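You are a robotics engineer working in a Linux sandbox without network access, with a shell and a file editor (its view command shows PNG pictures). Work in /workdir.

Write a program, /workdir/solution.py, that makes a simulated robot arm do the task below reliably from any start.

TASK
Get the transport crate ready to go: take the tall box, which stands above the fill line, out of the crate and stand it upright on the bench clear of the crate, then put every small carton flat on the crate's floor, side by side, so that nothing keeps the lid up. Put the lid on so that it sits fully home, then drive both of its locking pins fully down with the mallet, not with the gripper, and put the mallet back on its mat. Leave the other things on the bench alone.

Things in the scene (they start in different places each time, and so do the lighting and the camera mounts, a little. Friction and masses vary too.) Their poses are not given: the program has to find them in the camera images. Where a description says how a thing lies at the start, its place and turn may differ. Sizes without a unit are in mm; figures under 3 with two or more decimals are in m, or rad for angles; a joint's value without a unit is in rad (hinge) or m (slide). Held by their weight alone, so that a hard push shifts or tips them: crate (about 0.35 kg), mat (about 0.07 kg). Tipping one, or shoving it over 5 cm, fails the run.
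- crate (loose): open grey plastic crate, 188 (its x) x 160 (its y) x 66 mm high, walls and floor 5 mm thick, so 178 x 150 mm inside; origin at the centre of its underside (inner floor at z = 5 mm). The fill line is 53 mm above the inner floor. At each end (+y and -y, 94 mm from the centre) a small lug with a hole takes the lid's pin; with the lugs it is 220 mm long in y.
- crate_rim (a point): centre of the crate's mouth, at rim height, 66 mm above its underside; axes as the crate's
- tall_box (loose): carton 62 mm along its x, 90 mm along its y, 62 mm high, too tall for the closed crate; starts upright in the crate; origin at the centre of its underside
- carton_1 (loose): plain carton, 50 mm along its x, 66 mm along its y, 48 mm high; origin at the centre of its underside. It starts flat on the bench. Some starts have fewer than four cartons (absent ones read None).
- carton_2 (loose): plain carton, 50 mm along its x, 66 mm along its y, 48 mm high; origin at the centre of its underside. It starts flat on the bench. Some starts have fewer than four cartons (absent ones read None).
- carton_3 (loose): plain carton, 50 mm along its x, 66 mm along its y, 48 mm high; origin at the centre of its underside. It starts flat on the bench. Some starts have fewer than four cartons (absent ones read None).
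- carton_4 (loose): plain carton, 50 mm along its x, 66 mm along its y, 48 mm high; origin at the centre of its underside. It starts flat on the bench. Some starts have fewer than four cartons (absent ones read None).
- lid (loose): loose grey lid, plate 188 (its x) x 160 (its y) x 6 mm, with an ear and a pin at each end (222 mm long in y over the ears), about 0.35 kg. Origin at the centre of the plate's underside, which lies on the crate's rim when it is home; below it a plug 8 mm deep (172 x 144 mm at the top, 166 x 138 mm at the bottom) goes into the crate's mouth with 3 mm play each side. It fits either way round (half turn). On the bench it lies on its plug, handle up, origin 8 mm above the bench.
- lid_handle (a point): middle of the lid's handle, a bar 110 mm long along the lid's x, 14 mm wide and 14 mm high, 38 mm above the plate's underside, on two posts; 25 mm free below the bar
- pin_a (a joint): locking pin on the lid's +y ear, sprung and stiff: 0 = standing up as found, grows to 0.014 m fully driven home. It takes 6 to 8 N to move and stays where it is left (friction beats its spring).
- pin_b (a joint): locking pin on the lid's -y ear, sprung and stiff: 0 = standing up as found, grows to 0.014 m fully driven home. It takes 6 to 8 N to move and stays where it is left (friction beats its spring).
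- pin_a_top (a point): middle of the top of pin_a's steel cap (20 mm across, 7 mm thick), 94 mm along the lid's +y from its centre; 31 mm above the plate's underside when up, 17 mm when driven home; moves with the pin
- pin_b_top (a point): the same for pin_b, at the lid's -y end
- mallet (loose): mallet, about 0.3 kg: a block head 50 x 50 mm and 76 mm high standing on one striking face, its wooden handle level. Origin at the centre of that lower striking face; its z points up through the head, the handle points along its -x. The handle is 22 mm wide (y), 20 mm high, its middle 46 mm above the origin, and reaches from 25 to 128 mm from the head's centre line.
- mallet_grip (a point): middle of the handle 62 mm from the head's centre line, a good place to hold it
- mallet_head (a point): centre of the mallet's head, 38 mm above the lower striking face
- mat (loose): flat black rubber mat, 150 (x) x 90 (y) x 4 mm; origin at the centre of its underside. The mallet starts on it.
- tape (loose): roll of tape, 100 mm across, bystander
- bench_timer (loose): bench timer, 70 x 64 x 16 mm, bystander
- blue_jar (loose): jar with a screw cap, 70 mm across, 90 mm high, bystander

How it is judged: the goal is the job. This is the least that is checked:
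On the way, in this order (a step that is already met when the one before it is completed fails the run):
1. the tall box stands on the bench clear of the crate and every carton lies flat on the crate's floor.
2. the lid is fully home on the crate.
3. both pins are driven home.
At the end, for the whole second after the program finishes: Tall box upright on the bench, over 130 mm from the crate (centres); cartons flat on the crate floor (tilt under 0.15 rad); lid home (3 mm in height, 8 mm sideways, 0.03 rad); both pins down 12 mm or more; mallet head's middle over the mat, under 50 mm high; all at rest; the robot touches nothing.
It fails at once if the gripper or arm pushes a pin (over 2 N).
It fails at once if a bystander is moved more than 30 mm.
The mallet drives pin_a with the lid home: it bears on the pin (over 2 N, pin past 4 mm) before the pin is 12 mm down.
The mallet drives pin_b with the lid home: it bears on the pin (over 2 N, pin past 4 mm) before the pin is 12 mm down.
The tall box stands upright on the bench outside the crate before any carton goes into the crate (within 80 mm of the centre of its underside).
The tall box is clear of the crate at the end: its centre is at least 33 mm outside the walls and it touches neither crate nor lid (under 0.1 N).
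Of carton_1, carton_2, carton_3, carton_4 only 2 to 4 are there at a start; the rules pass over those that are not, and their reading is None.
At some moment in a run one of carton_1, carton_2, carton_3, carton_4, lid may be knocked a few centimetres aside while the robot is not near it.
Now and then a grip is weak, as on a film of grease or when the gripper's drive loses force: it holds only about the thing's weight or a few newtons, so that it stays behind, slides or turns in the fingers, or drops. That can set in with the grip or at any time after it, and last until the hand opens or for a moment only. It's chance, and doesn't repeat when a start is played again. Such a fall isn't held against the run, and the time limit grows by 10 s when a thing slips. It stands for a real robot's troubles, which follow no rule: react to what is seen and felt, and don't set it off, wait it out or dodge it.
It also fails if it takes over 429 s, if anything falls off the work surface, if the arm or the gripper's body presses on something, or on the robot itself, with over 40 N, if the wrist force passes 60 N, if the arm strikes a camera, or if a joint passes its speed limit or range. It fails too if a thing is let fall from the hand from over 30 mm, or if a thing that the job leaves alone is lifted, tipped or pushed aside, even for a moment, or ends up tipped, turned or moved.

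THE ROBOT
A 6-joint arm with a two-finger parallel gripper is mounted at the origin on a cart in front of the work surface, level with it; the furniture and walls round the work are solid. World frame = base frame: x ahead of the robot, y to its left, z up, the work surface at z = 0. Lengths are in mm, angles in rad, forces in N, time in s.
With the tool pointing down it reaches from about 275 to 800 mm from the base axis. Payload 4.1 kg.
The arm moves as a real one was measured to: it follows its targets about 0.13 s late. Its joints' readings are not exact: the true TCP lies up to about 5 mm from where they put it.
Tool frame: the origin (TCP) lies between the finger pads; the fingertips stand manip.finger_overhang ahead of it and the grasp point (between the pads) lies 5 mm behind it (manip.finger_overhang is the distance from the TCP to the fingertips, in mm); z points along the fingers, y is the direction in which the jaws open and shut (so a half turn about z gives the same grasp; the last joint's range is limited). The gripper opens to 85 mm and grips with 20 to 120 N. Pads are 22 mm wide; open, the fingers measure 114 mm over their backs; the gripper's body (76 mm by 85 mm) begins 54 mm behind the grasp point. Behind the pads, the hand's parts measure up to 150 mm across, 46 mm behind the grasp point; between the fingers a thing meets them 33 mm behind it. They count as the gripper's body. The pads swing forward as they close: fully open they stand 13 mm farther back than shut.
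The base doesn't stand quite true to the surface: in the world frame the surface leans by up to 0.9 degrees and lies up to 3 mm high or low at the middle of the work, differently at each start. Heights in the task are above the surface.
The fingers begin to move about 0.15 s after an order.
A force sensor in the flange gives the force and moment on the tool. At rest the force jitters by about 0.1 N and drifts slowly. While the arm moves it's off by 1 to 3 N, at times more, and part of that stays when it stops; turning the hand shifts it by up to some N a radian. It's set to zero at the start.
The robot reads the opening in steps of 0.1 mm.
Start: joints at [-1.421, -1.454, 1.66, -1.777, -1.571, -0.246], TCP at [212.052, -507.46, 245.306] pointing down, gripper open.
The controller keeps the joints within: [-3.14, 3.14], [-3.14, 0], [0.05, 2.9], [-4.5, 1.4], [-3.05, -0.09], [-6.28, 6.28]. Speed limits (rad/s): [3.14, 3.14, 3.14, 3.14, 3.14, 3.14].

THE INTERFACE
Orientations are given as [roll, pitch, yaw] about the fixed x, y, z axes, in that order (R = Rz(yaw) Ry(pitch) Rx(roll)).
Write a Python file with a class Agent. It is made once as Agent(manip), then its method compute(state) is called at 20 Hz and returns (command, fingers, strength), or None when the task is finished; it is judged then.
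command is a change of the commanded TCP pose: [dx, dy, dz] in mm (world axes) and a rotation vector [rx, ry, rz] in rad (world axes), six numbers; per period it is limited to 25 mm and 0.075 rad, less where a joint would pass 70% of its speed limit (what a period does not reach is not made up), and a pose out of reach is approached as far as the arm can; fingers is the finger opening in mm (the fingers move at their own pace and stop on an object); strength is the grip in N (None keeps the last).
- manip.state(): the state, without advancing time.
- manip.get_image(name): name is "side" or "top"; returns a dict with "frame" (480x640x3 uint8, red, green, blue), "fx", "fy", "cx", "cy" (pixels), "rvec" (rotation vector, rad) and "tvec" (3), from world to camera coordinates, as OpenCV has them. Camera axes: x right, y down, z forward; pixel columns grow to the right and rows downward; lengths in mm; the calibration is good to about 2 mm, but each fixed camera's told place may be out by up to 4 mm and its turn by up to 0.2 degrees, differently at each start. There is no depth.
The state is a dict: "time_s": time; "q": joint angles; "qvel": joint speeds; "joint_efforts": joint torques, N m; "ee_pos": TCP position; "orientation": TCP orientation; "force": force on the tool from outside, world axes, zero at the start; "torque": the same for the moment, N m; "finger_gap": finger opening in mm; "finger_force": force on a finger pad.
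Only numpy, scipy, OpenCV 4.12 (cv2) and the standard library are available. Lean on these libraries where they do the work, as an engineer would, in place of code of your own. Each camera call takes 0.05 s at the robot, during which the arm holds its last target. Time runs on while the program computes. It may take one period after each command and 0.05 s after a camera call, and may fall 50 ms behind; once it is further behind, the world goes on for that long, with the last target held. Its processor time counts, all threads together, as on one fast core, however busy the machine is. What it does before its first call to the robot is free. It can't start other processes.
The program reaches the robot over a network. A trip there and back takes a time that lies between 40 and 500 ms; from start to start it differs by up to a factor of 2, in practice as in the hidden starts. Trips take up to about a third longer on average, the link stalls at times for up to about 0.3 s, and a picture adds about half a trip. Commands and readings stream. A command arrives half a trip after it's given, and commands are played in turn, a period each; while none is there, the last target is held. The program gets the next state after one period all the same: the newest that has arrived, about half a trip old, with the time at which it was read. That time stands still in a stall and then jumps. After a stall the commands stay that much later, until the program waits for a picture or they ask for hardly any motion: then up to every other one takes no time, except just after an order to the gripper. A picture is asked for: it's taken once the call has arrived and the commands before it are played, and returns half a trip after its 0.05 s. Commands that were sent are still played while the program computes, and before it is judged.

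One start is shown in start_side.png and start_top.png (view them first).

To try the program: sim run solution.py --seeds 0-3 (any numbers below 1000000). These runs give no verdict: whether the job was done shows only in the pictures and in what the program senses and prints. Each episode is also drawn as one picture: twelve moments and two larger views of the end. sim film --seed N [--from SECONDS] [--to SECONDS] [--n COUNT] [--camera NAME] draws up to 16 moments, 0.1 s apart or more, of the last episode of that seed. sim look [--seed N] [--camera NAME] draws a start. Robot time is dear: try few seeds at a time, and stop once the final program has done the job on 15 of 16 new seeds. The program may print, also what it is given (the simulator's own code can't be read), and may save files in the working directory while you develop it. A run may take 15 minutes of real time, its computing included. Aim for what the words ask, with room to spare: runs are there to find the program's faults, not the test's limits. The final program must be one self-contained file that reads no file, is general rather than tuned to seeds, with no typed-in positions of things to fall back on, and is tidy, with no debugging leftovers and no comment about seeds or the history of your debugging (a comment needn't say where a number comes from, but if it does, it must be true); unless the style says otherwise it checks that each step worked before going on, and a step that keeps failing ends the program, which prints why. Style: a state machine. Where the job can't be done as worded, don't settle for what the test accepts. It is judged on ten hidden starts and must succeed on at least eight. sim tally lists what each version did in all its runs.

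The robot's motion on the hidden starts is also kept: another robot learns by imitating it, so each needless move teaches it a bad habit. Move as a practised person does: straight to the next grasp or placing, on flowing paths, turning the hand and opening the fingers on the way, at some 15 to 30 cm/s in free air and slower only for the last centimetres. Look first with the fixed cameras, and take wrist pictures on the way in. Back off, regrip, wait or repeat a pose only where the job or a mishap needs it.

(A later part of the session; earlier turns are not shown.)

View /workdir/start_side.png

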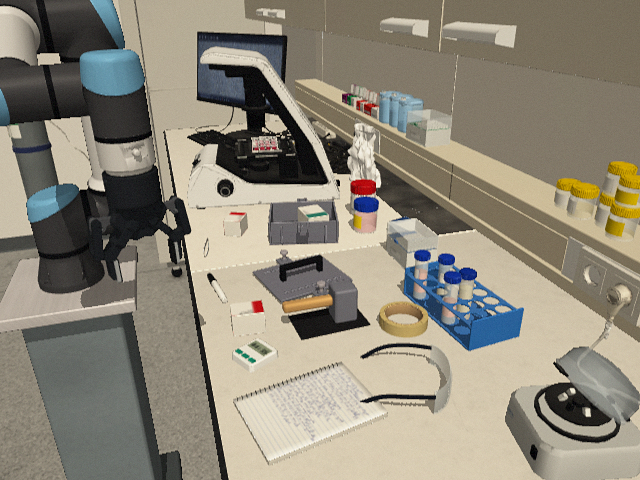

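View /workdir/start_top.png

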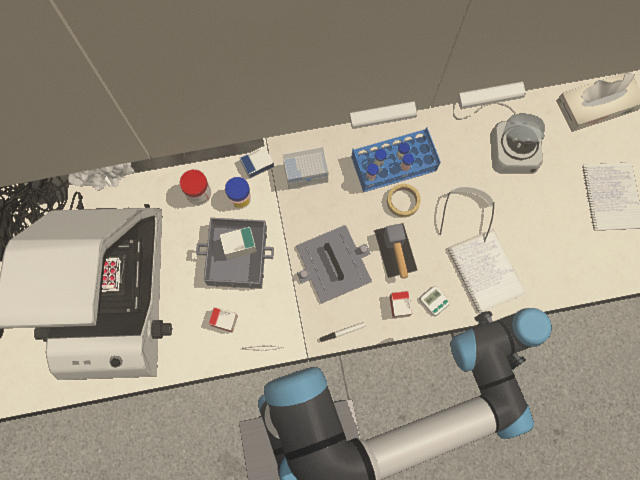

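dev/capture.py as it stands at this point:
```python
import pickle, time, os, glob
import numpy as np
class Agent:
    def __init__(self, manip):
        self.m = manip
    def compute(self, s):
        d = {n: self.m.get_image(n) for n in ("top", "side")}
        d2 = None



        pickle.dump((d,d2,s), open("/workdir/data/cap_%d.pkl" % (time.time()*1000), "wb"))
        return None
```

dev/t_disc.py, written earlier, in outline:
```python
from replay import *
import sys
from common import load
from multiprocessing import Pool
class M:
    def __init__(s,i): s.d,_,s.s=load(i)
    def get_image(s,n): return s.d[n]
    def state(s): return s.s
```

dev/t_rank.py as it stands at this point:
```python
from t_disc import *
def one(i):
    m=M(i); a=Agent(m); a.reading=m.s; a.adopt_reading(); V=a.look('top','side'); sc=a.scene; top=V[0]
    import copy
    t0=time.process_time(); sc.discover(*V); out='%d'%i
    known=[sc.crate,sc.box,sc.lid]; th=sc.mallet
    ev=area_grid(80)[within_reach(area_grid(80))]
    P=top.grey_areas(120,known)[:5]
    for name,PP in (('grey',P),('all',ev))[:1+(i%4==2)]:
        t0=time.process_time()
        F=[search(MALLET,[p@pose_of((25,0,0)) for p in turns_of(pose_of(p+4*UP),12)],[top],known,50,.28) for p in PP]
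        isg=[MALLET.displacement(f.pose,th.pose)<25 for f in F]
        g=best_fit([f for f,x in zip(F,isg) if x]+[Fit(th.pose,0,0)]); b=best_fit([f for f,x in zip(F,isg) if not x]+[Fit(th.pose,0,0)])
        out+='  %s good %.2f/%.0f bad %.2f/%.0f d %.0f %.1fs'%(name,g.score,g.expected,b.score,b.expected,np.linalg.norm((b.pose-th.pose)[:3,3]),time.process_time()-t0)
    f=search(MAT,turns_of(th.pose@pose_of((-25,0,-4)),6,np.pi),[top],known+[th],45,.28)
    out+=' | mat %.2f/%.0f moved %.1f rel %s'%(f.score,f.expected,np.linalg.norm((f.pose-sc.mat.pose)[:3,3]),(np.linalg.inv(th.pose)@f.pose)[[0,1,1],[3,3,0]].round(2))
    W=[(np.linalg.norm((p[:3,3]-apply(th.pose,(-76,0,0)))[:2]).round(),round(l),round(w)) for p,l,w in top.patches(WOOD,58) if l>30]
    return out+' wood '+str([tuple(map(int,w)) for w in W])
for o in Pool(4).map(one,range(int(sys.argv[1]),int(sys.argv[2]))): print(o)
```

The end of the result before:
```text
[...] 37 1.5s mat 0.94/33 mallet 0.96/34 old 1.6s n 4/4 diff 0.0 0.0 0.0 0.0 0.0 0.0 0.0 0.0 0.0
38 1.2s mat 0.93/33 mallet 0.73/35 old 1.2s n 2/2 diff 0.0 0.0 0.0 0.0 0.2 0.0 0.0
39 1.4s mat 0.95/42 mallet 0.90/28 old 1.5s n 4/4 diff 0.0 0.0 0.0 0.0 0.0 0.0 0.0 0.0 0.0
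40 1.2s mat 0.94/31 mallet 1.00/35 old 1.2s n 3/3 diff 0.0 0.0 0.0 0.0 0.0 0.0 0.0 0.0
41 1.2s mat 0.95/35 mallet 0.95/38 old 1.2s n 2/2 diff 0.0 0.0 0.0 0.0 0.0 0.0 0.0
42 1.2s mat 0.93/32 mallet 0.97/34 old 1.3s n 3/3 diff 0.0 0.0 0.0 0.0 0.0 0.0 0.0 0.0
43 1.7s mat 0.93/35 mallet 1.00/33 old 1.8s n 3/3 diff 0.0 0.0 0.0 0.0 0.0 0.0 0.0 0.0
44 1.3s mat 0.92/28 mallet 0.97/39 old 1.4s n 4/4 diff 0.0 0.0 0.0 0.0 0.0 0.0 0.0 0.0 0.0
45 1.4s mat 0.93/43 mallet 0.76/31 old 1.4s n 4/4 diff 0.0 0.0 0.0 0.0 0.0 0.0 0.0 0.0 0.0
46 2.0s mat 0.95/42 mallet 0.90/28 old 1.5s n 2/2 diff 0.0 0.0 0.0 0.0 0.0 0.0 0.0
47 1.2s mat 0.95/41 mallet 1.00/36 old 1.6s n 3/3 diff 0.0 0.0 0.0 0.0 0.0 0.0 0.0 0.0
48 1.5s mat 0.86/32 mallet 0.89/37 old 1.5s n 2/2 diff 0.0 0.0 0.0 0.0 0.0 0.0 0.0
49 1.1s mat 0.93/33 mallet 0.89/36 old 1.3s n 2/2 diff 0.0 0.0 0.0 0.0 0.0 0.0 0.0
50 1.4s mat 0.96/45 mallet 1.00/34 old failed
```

```bash
cd /workdir && sim run dev/capture.py --seeds 300-323 | tail -1; k=51; for f in $(ls data/cap_*.pkl); do mv $f data/s$k.pkl; k=$((k+1)); done; echo $k
cd dev; export OMP_NUM_THREADS=1 OPENBLAS_NUM_THREADS=1; python3 t_disc.py 50 75
cat > t_rank.py <<'EOF'
from t_disc import *
def one(i):
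    m=M(i); a=Agent(m); a.reading=m.s; a.adopt_reading(); V=a.look('top','side'); sc=a.scene; top=V[0]
    try: sc.discover(*V)
    except Mishap as e: return '%d FAIL'%i
    out='%d'%i; known=[sc.crate,sc.box,sc.lid]
    wood = [patch[:3, 3] for patch, length, _ in top.patches(WOOD, 55) if length > 70]
    places = sorted(top.grey_areas(120, known),key=lambda place: min((np.linalg.norm(place - patch) for patch in wood), default=0))
    for guesses in any_way_round(places, 0):
        mat = Thing(MAT, search(MAT, guesses, [top], known, 50, 0.28).pose)
        on_mat = [pose @ pose_of((25, 0, MAT_HEIGHT)) for pose in turns_of(mat.pose, 12)]
        fit = search(MALLET, on_mat, [top], known + [mat], 50, 0.28)
        under = search(MAT, [mat.pose], [top], known + [Thing(MALLET,fit.pose)], 30, 0.1)
        ok=MALLET.displacement(fit.pose,sc.mallet.pose)<25
        out+=' %s%.2f,%.2f'%('*' if ok else '',fit.score,under.score)
    if i%12==0:
        ref=[t.middle for t in sc.things()[:3]]; ga,pa=View.grey_areas,View.patches
        View.grey_areas=lambda s,size,k: [] if size==170 else ga(s,size,k)
        View.patches=lambda s,c,h: [] if c==GREEN else pa(s,c,h)
        t0=time.process_time()
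        try: sc.discover(*V); out+=' SWEEP %.0fs %s'%(time.process_time()-t0,[round(float(np.linalg.norm(t.middle-r)),1) for t,r in zip(sc.things(),ref)])
        except Mishap as e: out+=' SWEEP FAIL %s'%e
        View.grey_areas,View.patches=ga,pa
    return out
for o in Pool(4).map(one,range(int(sys.argv[1]),int(sys.argv[2])),1): print(o)
EOF
python3 t_rank.py 0 75
```

```text
24 run
75
50 1.8s  cra 0.90 tal 0.89(0.58) lid 0.78 mat 0.97 mal 1.01 car 0.92(0.87) car 0.85(0.85) | 2.0 2.0 2.0 2.0 2.0 goal [456. 184.]
51 1.8s  cra 0.94 tal 0.95(0.55) lid 0.90 mat 0.96 mal 1.00 car 0.95(0.89) car 0.97(0.91) car 0.91(0.90) car 0.96(0.90) | 1.3 2.0 2.0 2.0 2.0 2.0 2.0 goal [424. 192.]
52 1.4s  cra 0.91 tal 0.92(0.42) lid 0.85 mat 0.94 mal 0.95 car 0.94(0.67) car 0.94(0.65) | 2.0 2.0 2.0 2.0 2.0 goal [ 440. -120.]
53 1.9s  cra 0.90 tal 0.89(0.57) lid 0.81 mat 0.93 mal 0.97 car 0.87(0.88) car 0.91(0.86) car 0.92(0.88) car 0.91(0.86) | 2.0 2.0 2.0 2.0 2.0 2.0 2.0 goal [416.  48.]
54 2.0s  cra 0.88 tal 0.95(0.59) lid 0.85 mat 0.94 mal 1.00 car 0.89(0.88) car 0.97(0.88) car 0.92(0.86) car 0.93(0.88) car 0.88(0.88) | 2.0 2.0 2.0 2.0 2.0 2.0 2.0 2.0 goal [416. 184.]
55 1.4s  cra 0.87 tal 0.86(0.44) lid 0.79 mat 0.91 mal 0.97 car 0.85(0.63) car 0.93(0.63) car 0.91(0.63) | 2.0 2.0 2.0 2.0 2.0 2.0 goal [664.   8.]
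56 1.4s  cra 0.89 tal 0.93(0.59) lid 0.87 mat 0.89 mal 1.01 car 0.91(0.87) car 0.96(0.87) | 2.0 2.0 2.0 2.0 2.0 goal [ 672. -192.]
57 1.5s  cra 0.89 tal 0.92(0.43) lid 0.83 mat 0.94 mal 0.98 car 0.91(0.68) car 0.92(0.69) car 0.91(0.67) | 2.0 2.0 2.0 2.0 2.0 2.0 goal [ 368. -352.]
58 1.6s  cra 0.88 tal 0.90(0.45) lid 0.80 mat 0.96 mal 0.94 car 0.85(0.59) car 0.83(0.61) car 0.91(0.70) | 2.0 2.0 2.0 2.0 2.0 2.0 goal [704. -96.]
59 1.4s  cra 0.92 tal 0.95(0.54) lid 0.90 mat 0.94 mal 1.01 car 0.92(0.92) car 0.96(0.90) | 2.0 2.0 2.0 2.0 2.0 goal [384. -16.]
60 1.6s  cra 0.90 tal 0.94(0.55) lid 0.88 mat 0.92 mal 0.96 car 0.88(0.89) car 0.96(0.88) | 2.0 2.0 2.0 2.0 2.0 goal [624.  -8.]
61 1.8s  cra 0.86 tal 0.91(0.60) lid 0.79 mat 0.91 mal 0.94 car 0.87(0.88) car 0.87(0.86) car 0.79(0.86) | 2.0 2.0 2.0 2.0 2.0 2.0 goal [696. -64.]
62 1.6s  cra 0.87 tal 0.93(0.47) lid 0.79 mat 0.93 mal 0.92 car 0.89(0.70) car 0.94(0.74) | 2.0 2.0 2.0 2.0 2.0 goal [408.  16.]
63 1.8s  cra 0.84 tal 0.93(0.58) lid 0.83 mat 0.96 mal 0.96 car 0.92(0.87) car 0.92(0.86) | 2.0 2.0 2.0 2.0 2.0 goal [416. -32.]
64 1.5s  cra 0.90 tal 0.96(0.57) lid 0.91 mat 0.90 mal 0.94 car 0.93(0.88) car 0.93(0.90) car 0.94(0.90) | 2.0 2.0 2.0 2.0 2.0 2.0 goal [408. 160.]
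65 1.5s  cra 0.90 tal 0.96(0.46) lid 0.89 mat 0.96 mal 1.01 car 0.94(0.70) car 0.92(0.68) car 0.95(0.69) | 2.0 2.0 2.0 2.0 2.0 2.0 goal [ 408. -272.]
66 1.8s  cra 0.88 tal 0.94(0.43) lid 0.89 mat 0.93 mal 0.93 car 0.89(0.76) car 0.90(0.75) car 0.90(0.76) car 0.88(0.76) | 2.0 2.0 2.0 2.0 2.0 2.0 2.0 goal [520. 232.]
67 2.8s  cra 0.88 tal 0.89(0.58) lid 0.86 mat 0.95 mal 0.92 car 0.89(0.83) car 0.89(0.87) car 0.85(0.86) | 2.0 2.0 2.0 2.0 2.0 2.0 goal [448. 200.]
68 1.8s  cra 0.91 tal 0.91(0.41) lid 0.85 mat 0.88 mal 0.93 car 0.94(0.68) car 0.92(0.68) car 0.96(0.72) | 2.0 2.0 2.0 2.0 2.0 2.0 goal [ 672. -144.]
69 1.6s  cra 0.84 tal 0.93(0.46) lid 0.79 mat 0.83 mal 0.84 car 0.91(0.65) car 0.94(0.65) car 0.95(0.67) | 2.0 2.0 2.0 2.0 2.0 2.0 goal [408. -32.]
70 2.0s  cra 0.86 tal 0.93(0.58) lid 0.85 mat 0.95 mal 0.97 car 0.95(0.89) car 0.93(0.88) | 2.0 2.0 2.0 2.0 2.0 goal [648. -48.]
71 1.7s  cra 0.92 tal 0.95(0.54) lid 0.83 mat 0.94 mal 1.00 car 0.92(0.91) car 0.92(0.90) car 0.92(0.89) car 0.97(0.88) | 2.0 2.0 2.0 2.0 2.0 2.0 2.0 goal [680. -16.]
72 1.5s  cra 0.91 tal 0.94(0.52) lid 0.88 mat 0.96 mal 1.01 car 0.95(0.89) car 0.95(0.92) | 2.0 2.0 2.0 2.0 2.0 goal [696. -32.]
73 1.4s  cra 0.72 tal 0.90(0.37) lid 0.86 mat 0.94 mal 0.97 car 0.93(0.72) car 0.91(0.79) | 2.0 2.0 2.0 2.0 2.0 goal [680.   0.]
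74 1.4s  cra 0.91 tal 0.94(0.59) lid 0.84 mat 0.95 mal 0.94 car 0.92(0.85) car 0.91(0.85) | 2.0 2.0 2.0 2.0 2.0 goal [ 440. -176.]
0 *0.95,0.92 *0.95,0.92 0.30,0.39 0.42,0.45 0.46,0.52 SWEEP 33s [0.8, 0.2, 0.3]
1 *0.99,0.96 0.43,0.49 0.39,0.47
2 *0.97,0.95 *0.97,0.95 0.34,0.47 0.43,0.44
3 *1.00,0.93 *1.00,0.93 0.45,0.46 0.51,0.49
4 *0.88,0.95 *0.88,0.95 0.45,0.44 0.45,0.44
5 *0.94,0.93 *0.94,0.93 0.38,0.47 0.38,0.47
6 *0.99,0.94 *0.99,0.94 0.44,0.45 0.44,0.45
7 *0.80,0.95 0.43,0.45 0.44,0.45
8 *0.98,0.95 *0.98,0.95 0.41,0.47 0.41,0.47
9 *0.90,0.95 *0.90,0.95 0.42,0.45 0.40,0.45
10 *1.02,0.94 *1.02,0.94 0.44,0.47 0.43,0.46
11 *0.99,0.96 *0.99,0.96 0.35,0.30 0.38,0.28 0.36,0.45 0.45,0.42 0.45,0.47
12 *0.99,0.93 *0.99,0.93 0.45,0.44 0.44,0.50 SWEEP 29s [0.1, 0.1, 0.0]
13 *0.99,0.94 *0.99,0.94 0.32,0.58 0.38,0.51 0.38,0.44 0.38,0.44
14 *0.98,0.95 *0.98,0.95 0.40,0.46 0.44,0.44
15 *0.82,0.92 *0.82,0.92 0.45,0.44 0.45,0.44
16 *0.95,0.93 *0.94,0.93 0.39,0.47 0.39,0.47
17 *0.93,0.92 *0.93,0.92 0.42,0.38 0.45,0.46 0.45,0.46
18 *0.99,0.96 *0.99,0.96 0.43,0.47 0.43,0.45
19 *0.96,0.94 *0.96,0.94 0.41,0.48 0.47,0.48
20 *0.92,0.95 *0.92,0.95 0.39,0.44 0.39,0.44
21 *0.94,0.94 *0.94,0.94 0.43,0.45 0.43,0.45
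22 *0.84,0.95 *0.84,0.95 0.35,0.48 0.44,0.50
23 *0.68,0.91 *0.68,0.91 0.24,0.40 0.42,0.46 0.42,0.46
24 *0.99,0.92 *0.99,0.92 *0.99,0.92 0.32,0.46 0.32,0.26 0.44,0.52 0.44,0.49 SWEEP 24s [0.1, 0.1, 0.0]
25 *0.89,0.95 0.53,0.50 0.53,0.50
26 *0.96,0.95 *0.96,0.95 0.39,0.48 0.39,0.48
27 *0.99,0.94 *0.99,0.94 0.43,0.43 0.43,0.42
28 *0.65,0.96 0.33,0.29 0.33,0.47 0.40,0.43 0.40,0.43
29 *0.88,0.95 *0.88,0.95 0.40,0.45 0.40,0.45
30 *0.94,0.94 *0.94,0.94 0.41,0.47 0.36,0.44
31 *1.02,0.95 0.29,0.24 0.22,0.20 0.22,0.20 0.37,0.47 0.29,0.34 0.31,0.53 0.29,0.60 0.38,0.53 0.29,0.60
32 *1.00,0.95 *1.00,0.95 0.45,0.47 0.45,0.47
33 *0.87,0.93 *0.86,0.93 0.39,0.39 0.45,0.48 0.45,0.48
34 *0.91,0.95 *0.91,0.95 0.44,0.44 0.44,0.52
35 *1.00,0.96 *1.00,0.96 0.34,0.43 0.49,0.50
36 *1.00,0.94 0.47,0.42 0.25,0.62 0.38,0.33 0.38,0.42 0.35,0.50 0.42,0.54 SWEEP 21s [0.1, 0.1, 0.1]
37 *0.97,0.94 *0.97,0.94 0.46,0.43 0.38,0.51
38 *0.86,0.93 *0.86,0.93 0.45,0.44 0.45,0.44
39 *0.90,0.95 0.44,0.40 0.38,0.40
40 *1.00,0.94 *1.00,0.94 0.00,0.45 0.41,0.36 0.36,0.51 0.40,0.57 0.44,0.46 0.39,0.46
41 *0.95,0.95 *0.95,0.95 0.41,0.47 0.42,0.47
42 *0.97,0.93 *0.97,0.94 0.45,0.49 0.34,0.53 0.44,0.47
43 *1.00,0.93 *1.00,0.92 0.37,0.55 0.42,0.56 0.46,0.26 0.44,0.49 0.47,0.49
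44 *0.95,0.92 0.40,0.44 0.40,0.42
45 *0.77,0.94 *0.77,0.94 0.45,0.45 0.45,0.45
46 *0.91,0.95 0.44,0.45 0.44,0.45
47 *1.00,0.95 *1.00,0.95 0.32,0.45 0.42,0.48
48 *0.87,0.87 0.38,0.57 *0.87,0.87 0.32,0.56 0.42,0.49 0.44,0.48 SWEEP 19s [0.2, 0.3, 0.2]
49 *0.95,0.94 *0.95,0.94 0.45,0.45 0.45,0.45
50 0.29,0.53 *0.99,0.95 *0.99,0.95 0.40,0.31 0.29,0.31 0.43,0.32 0.46,0.44 0.46,0.40
51 *0.97,0.95 *0.97,0.95 0.33,0.43 0.44,0.51
52 *0.92,0.94 *0.92,0.94 *0.92,0.94 0.42,0.46 0.40,0.46
53 *1.02,0.93 *1.01,0.93 0.54,0.40 0.39,0.46 0.39,0.46 0.43,0.50
54 *0.96,0.93 *0.96,0.93 0.44,0.46 0.44,0.46
55 *0.95,0.94 *0.95,0.94 0.39,0.44 0.36,0.44
56 *1.02,0.93 *1.00,0.93 0.39,0.43 0.39,0.42
57 *0.95,0.93 *0.95,0.93 0.44,0.45 0.44,0.45
58 *0.94,0.95 *0.94,0.95 0.34,0.36 0.22,0.14 0.37,0.07 0.39,0.47 0.38,0.47 0.38,0.47
59 *1.01,0.95 *1.01,0.95 0.45,0.43 0.45,0.41
60 *0.95,0.95 *0.95,0.95 0.43,0.47 0.44,0.46 0.48,0.51 SWEEP 17s [0.1, 0.1, 0.1]
61 *0.98,0.94 *0.98,0.94 0.42,0.41 0.48,0.58 0.42,0.47 0.33,0.55
62 *0.98,0.95 *0.98,0.95 0.40,0.49 0.40,0.49
63 *0.92,0.95 *0.92,0.95 0.45,0.47 0.45,0.47
64 *0.98,0.95 *0.98,0.95 0.43,0.44 0.47,0.41 0.45,0.41
65 *0.97,0.94 *0.97,0.94 0.42,0.46 0.42,0.46
66 *0.93,0.93 *0.93,0.93 0.41,0.46 0.41,0.46
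67 0.39,0.22 0.35,0.19 *0.97,0.94 *0.96,0.94 0.18,0.25 0.38,0.16 0.27,0.47 0.37,0.59 0.30,0.55 0.31,0.53
68 *0.96,0.91 *0.96,0.91 0.44,0.46 0.44,0.46
69 *0.82,0.94 *0.82,0.94 0.36,0.44 0.36,0.44
70 *0.97,0.94 *0.97,0.94 0.54,0.55 0.46,0.44 0.46,0.44
71 *1.01,0.95 *1.01,0.95 0.45,0.46 0.45,0.46
72 *0.96,0.95 *0.96,0.95 0.45,0.46 0.45,0.46 SWEEP 20s [0.1, 0.0, 0.1]
73 *0.94,0.93 *0.94,0.93 0.43,0.40 0.43,0.40
74 *0.97,0.95 *0.96,0.95 0.43,0.46 0.43,0.46
```

View /workdir/pics/d0.png

```bash
cd /workdir/dev; export OMP_NUM_THREADS=1 OPENBLAS_NUM_THREADS=1; cat > t_205.py <<'EOF'
from t_disc import *
m=M(54); a=Agent(m); a.reading=m.s; a.adopt_reading(); V=a.look('top','side'); sc=a.scene; top=V[0]
sc.discover(*V)
for c in sc.cartons: print(c.middle,c.evidence,sc.overlap(c,c.pose))
save('h',cv2.resize(m.d['top']['frame'][130:380,150:520],None,fx=3,fy=3,interpolation=cv2.INTER_CUBIC))
EOF
python3 t_205.py
```

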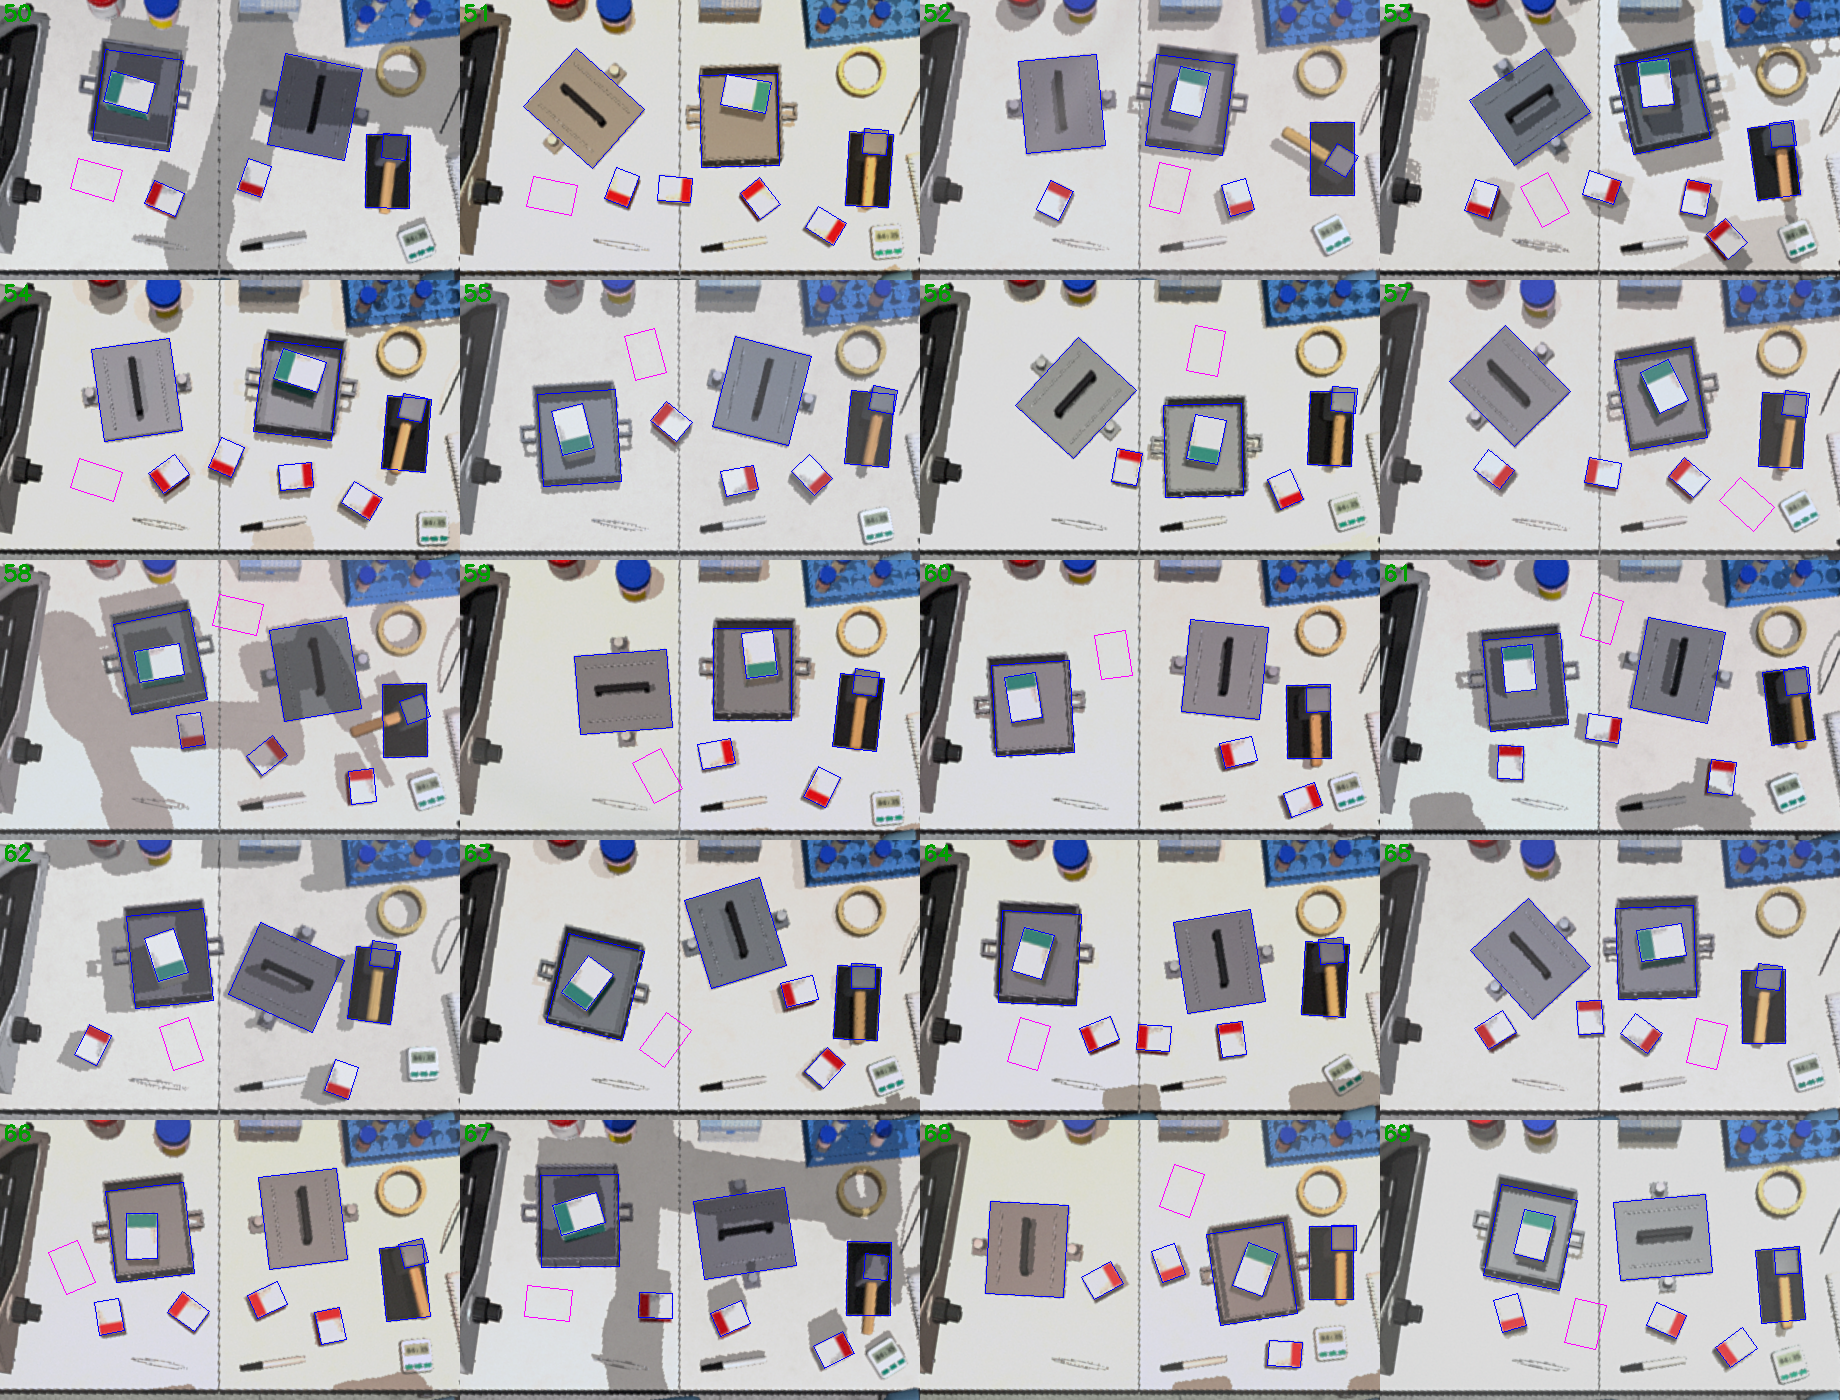

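```text
[463.9 -74.3  24. ] 146.30246106443448 24.0
[ 425.9 -213.    24. ] 143.79371050579033 -0.0
[430.5  40.6  24. ] 198.94504784100337 -0.0
[ 377.1 -343.9   24. ] 189.34741781405637 -3.552713678800501e-15
[463.7 -74.5  24. ] 129.95535634045933 24.0
```

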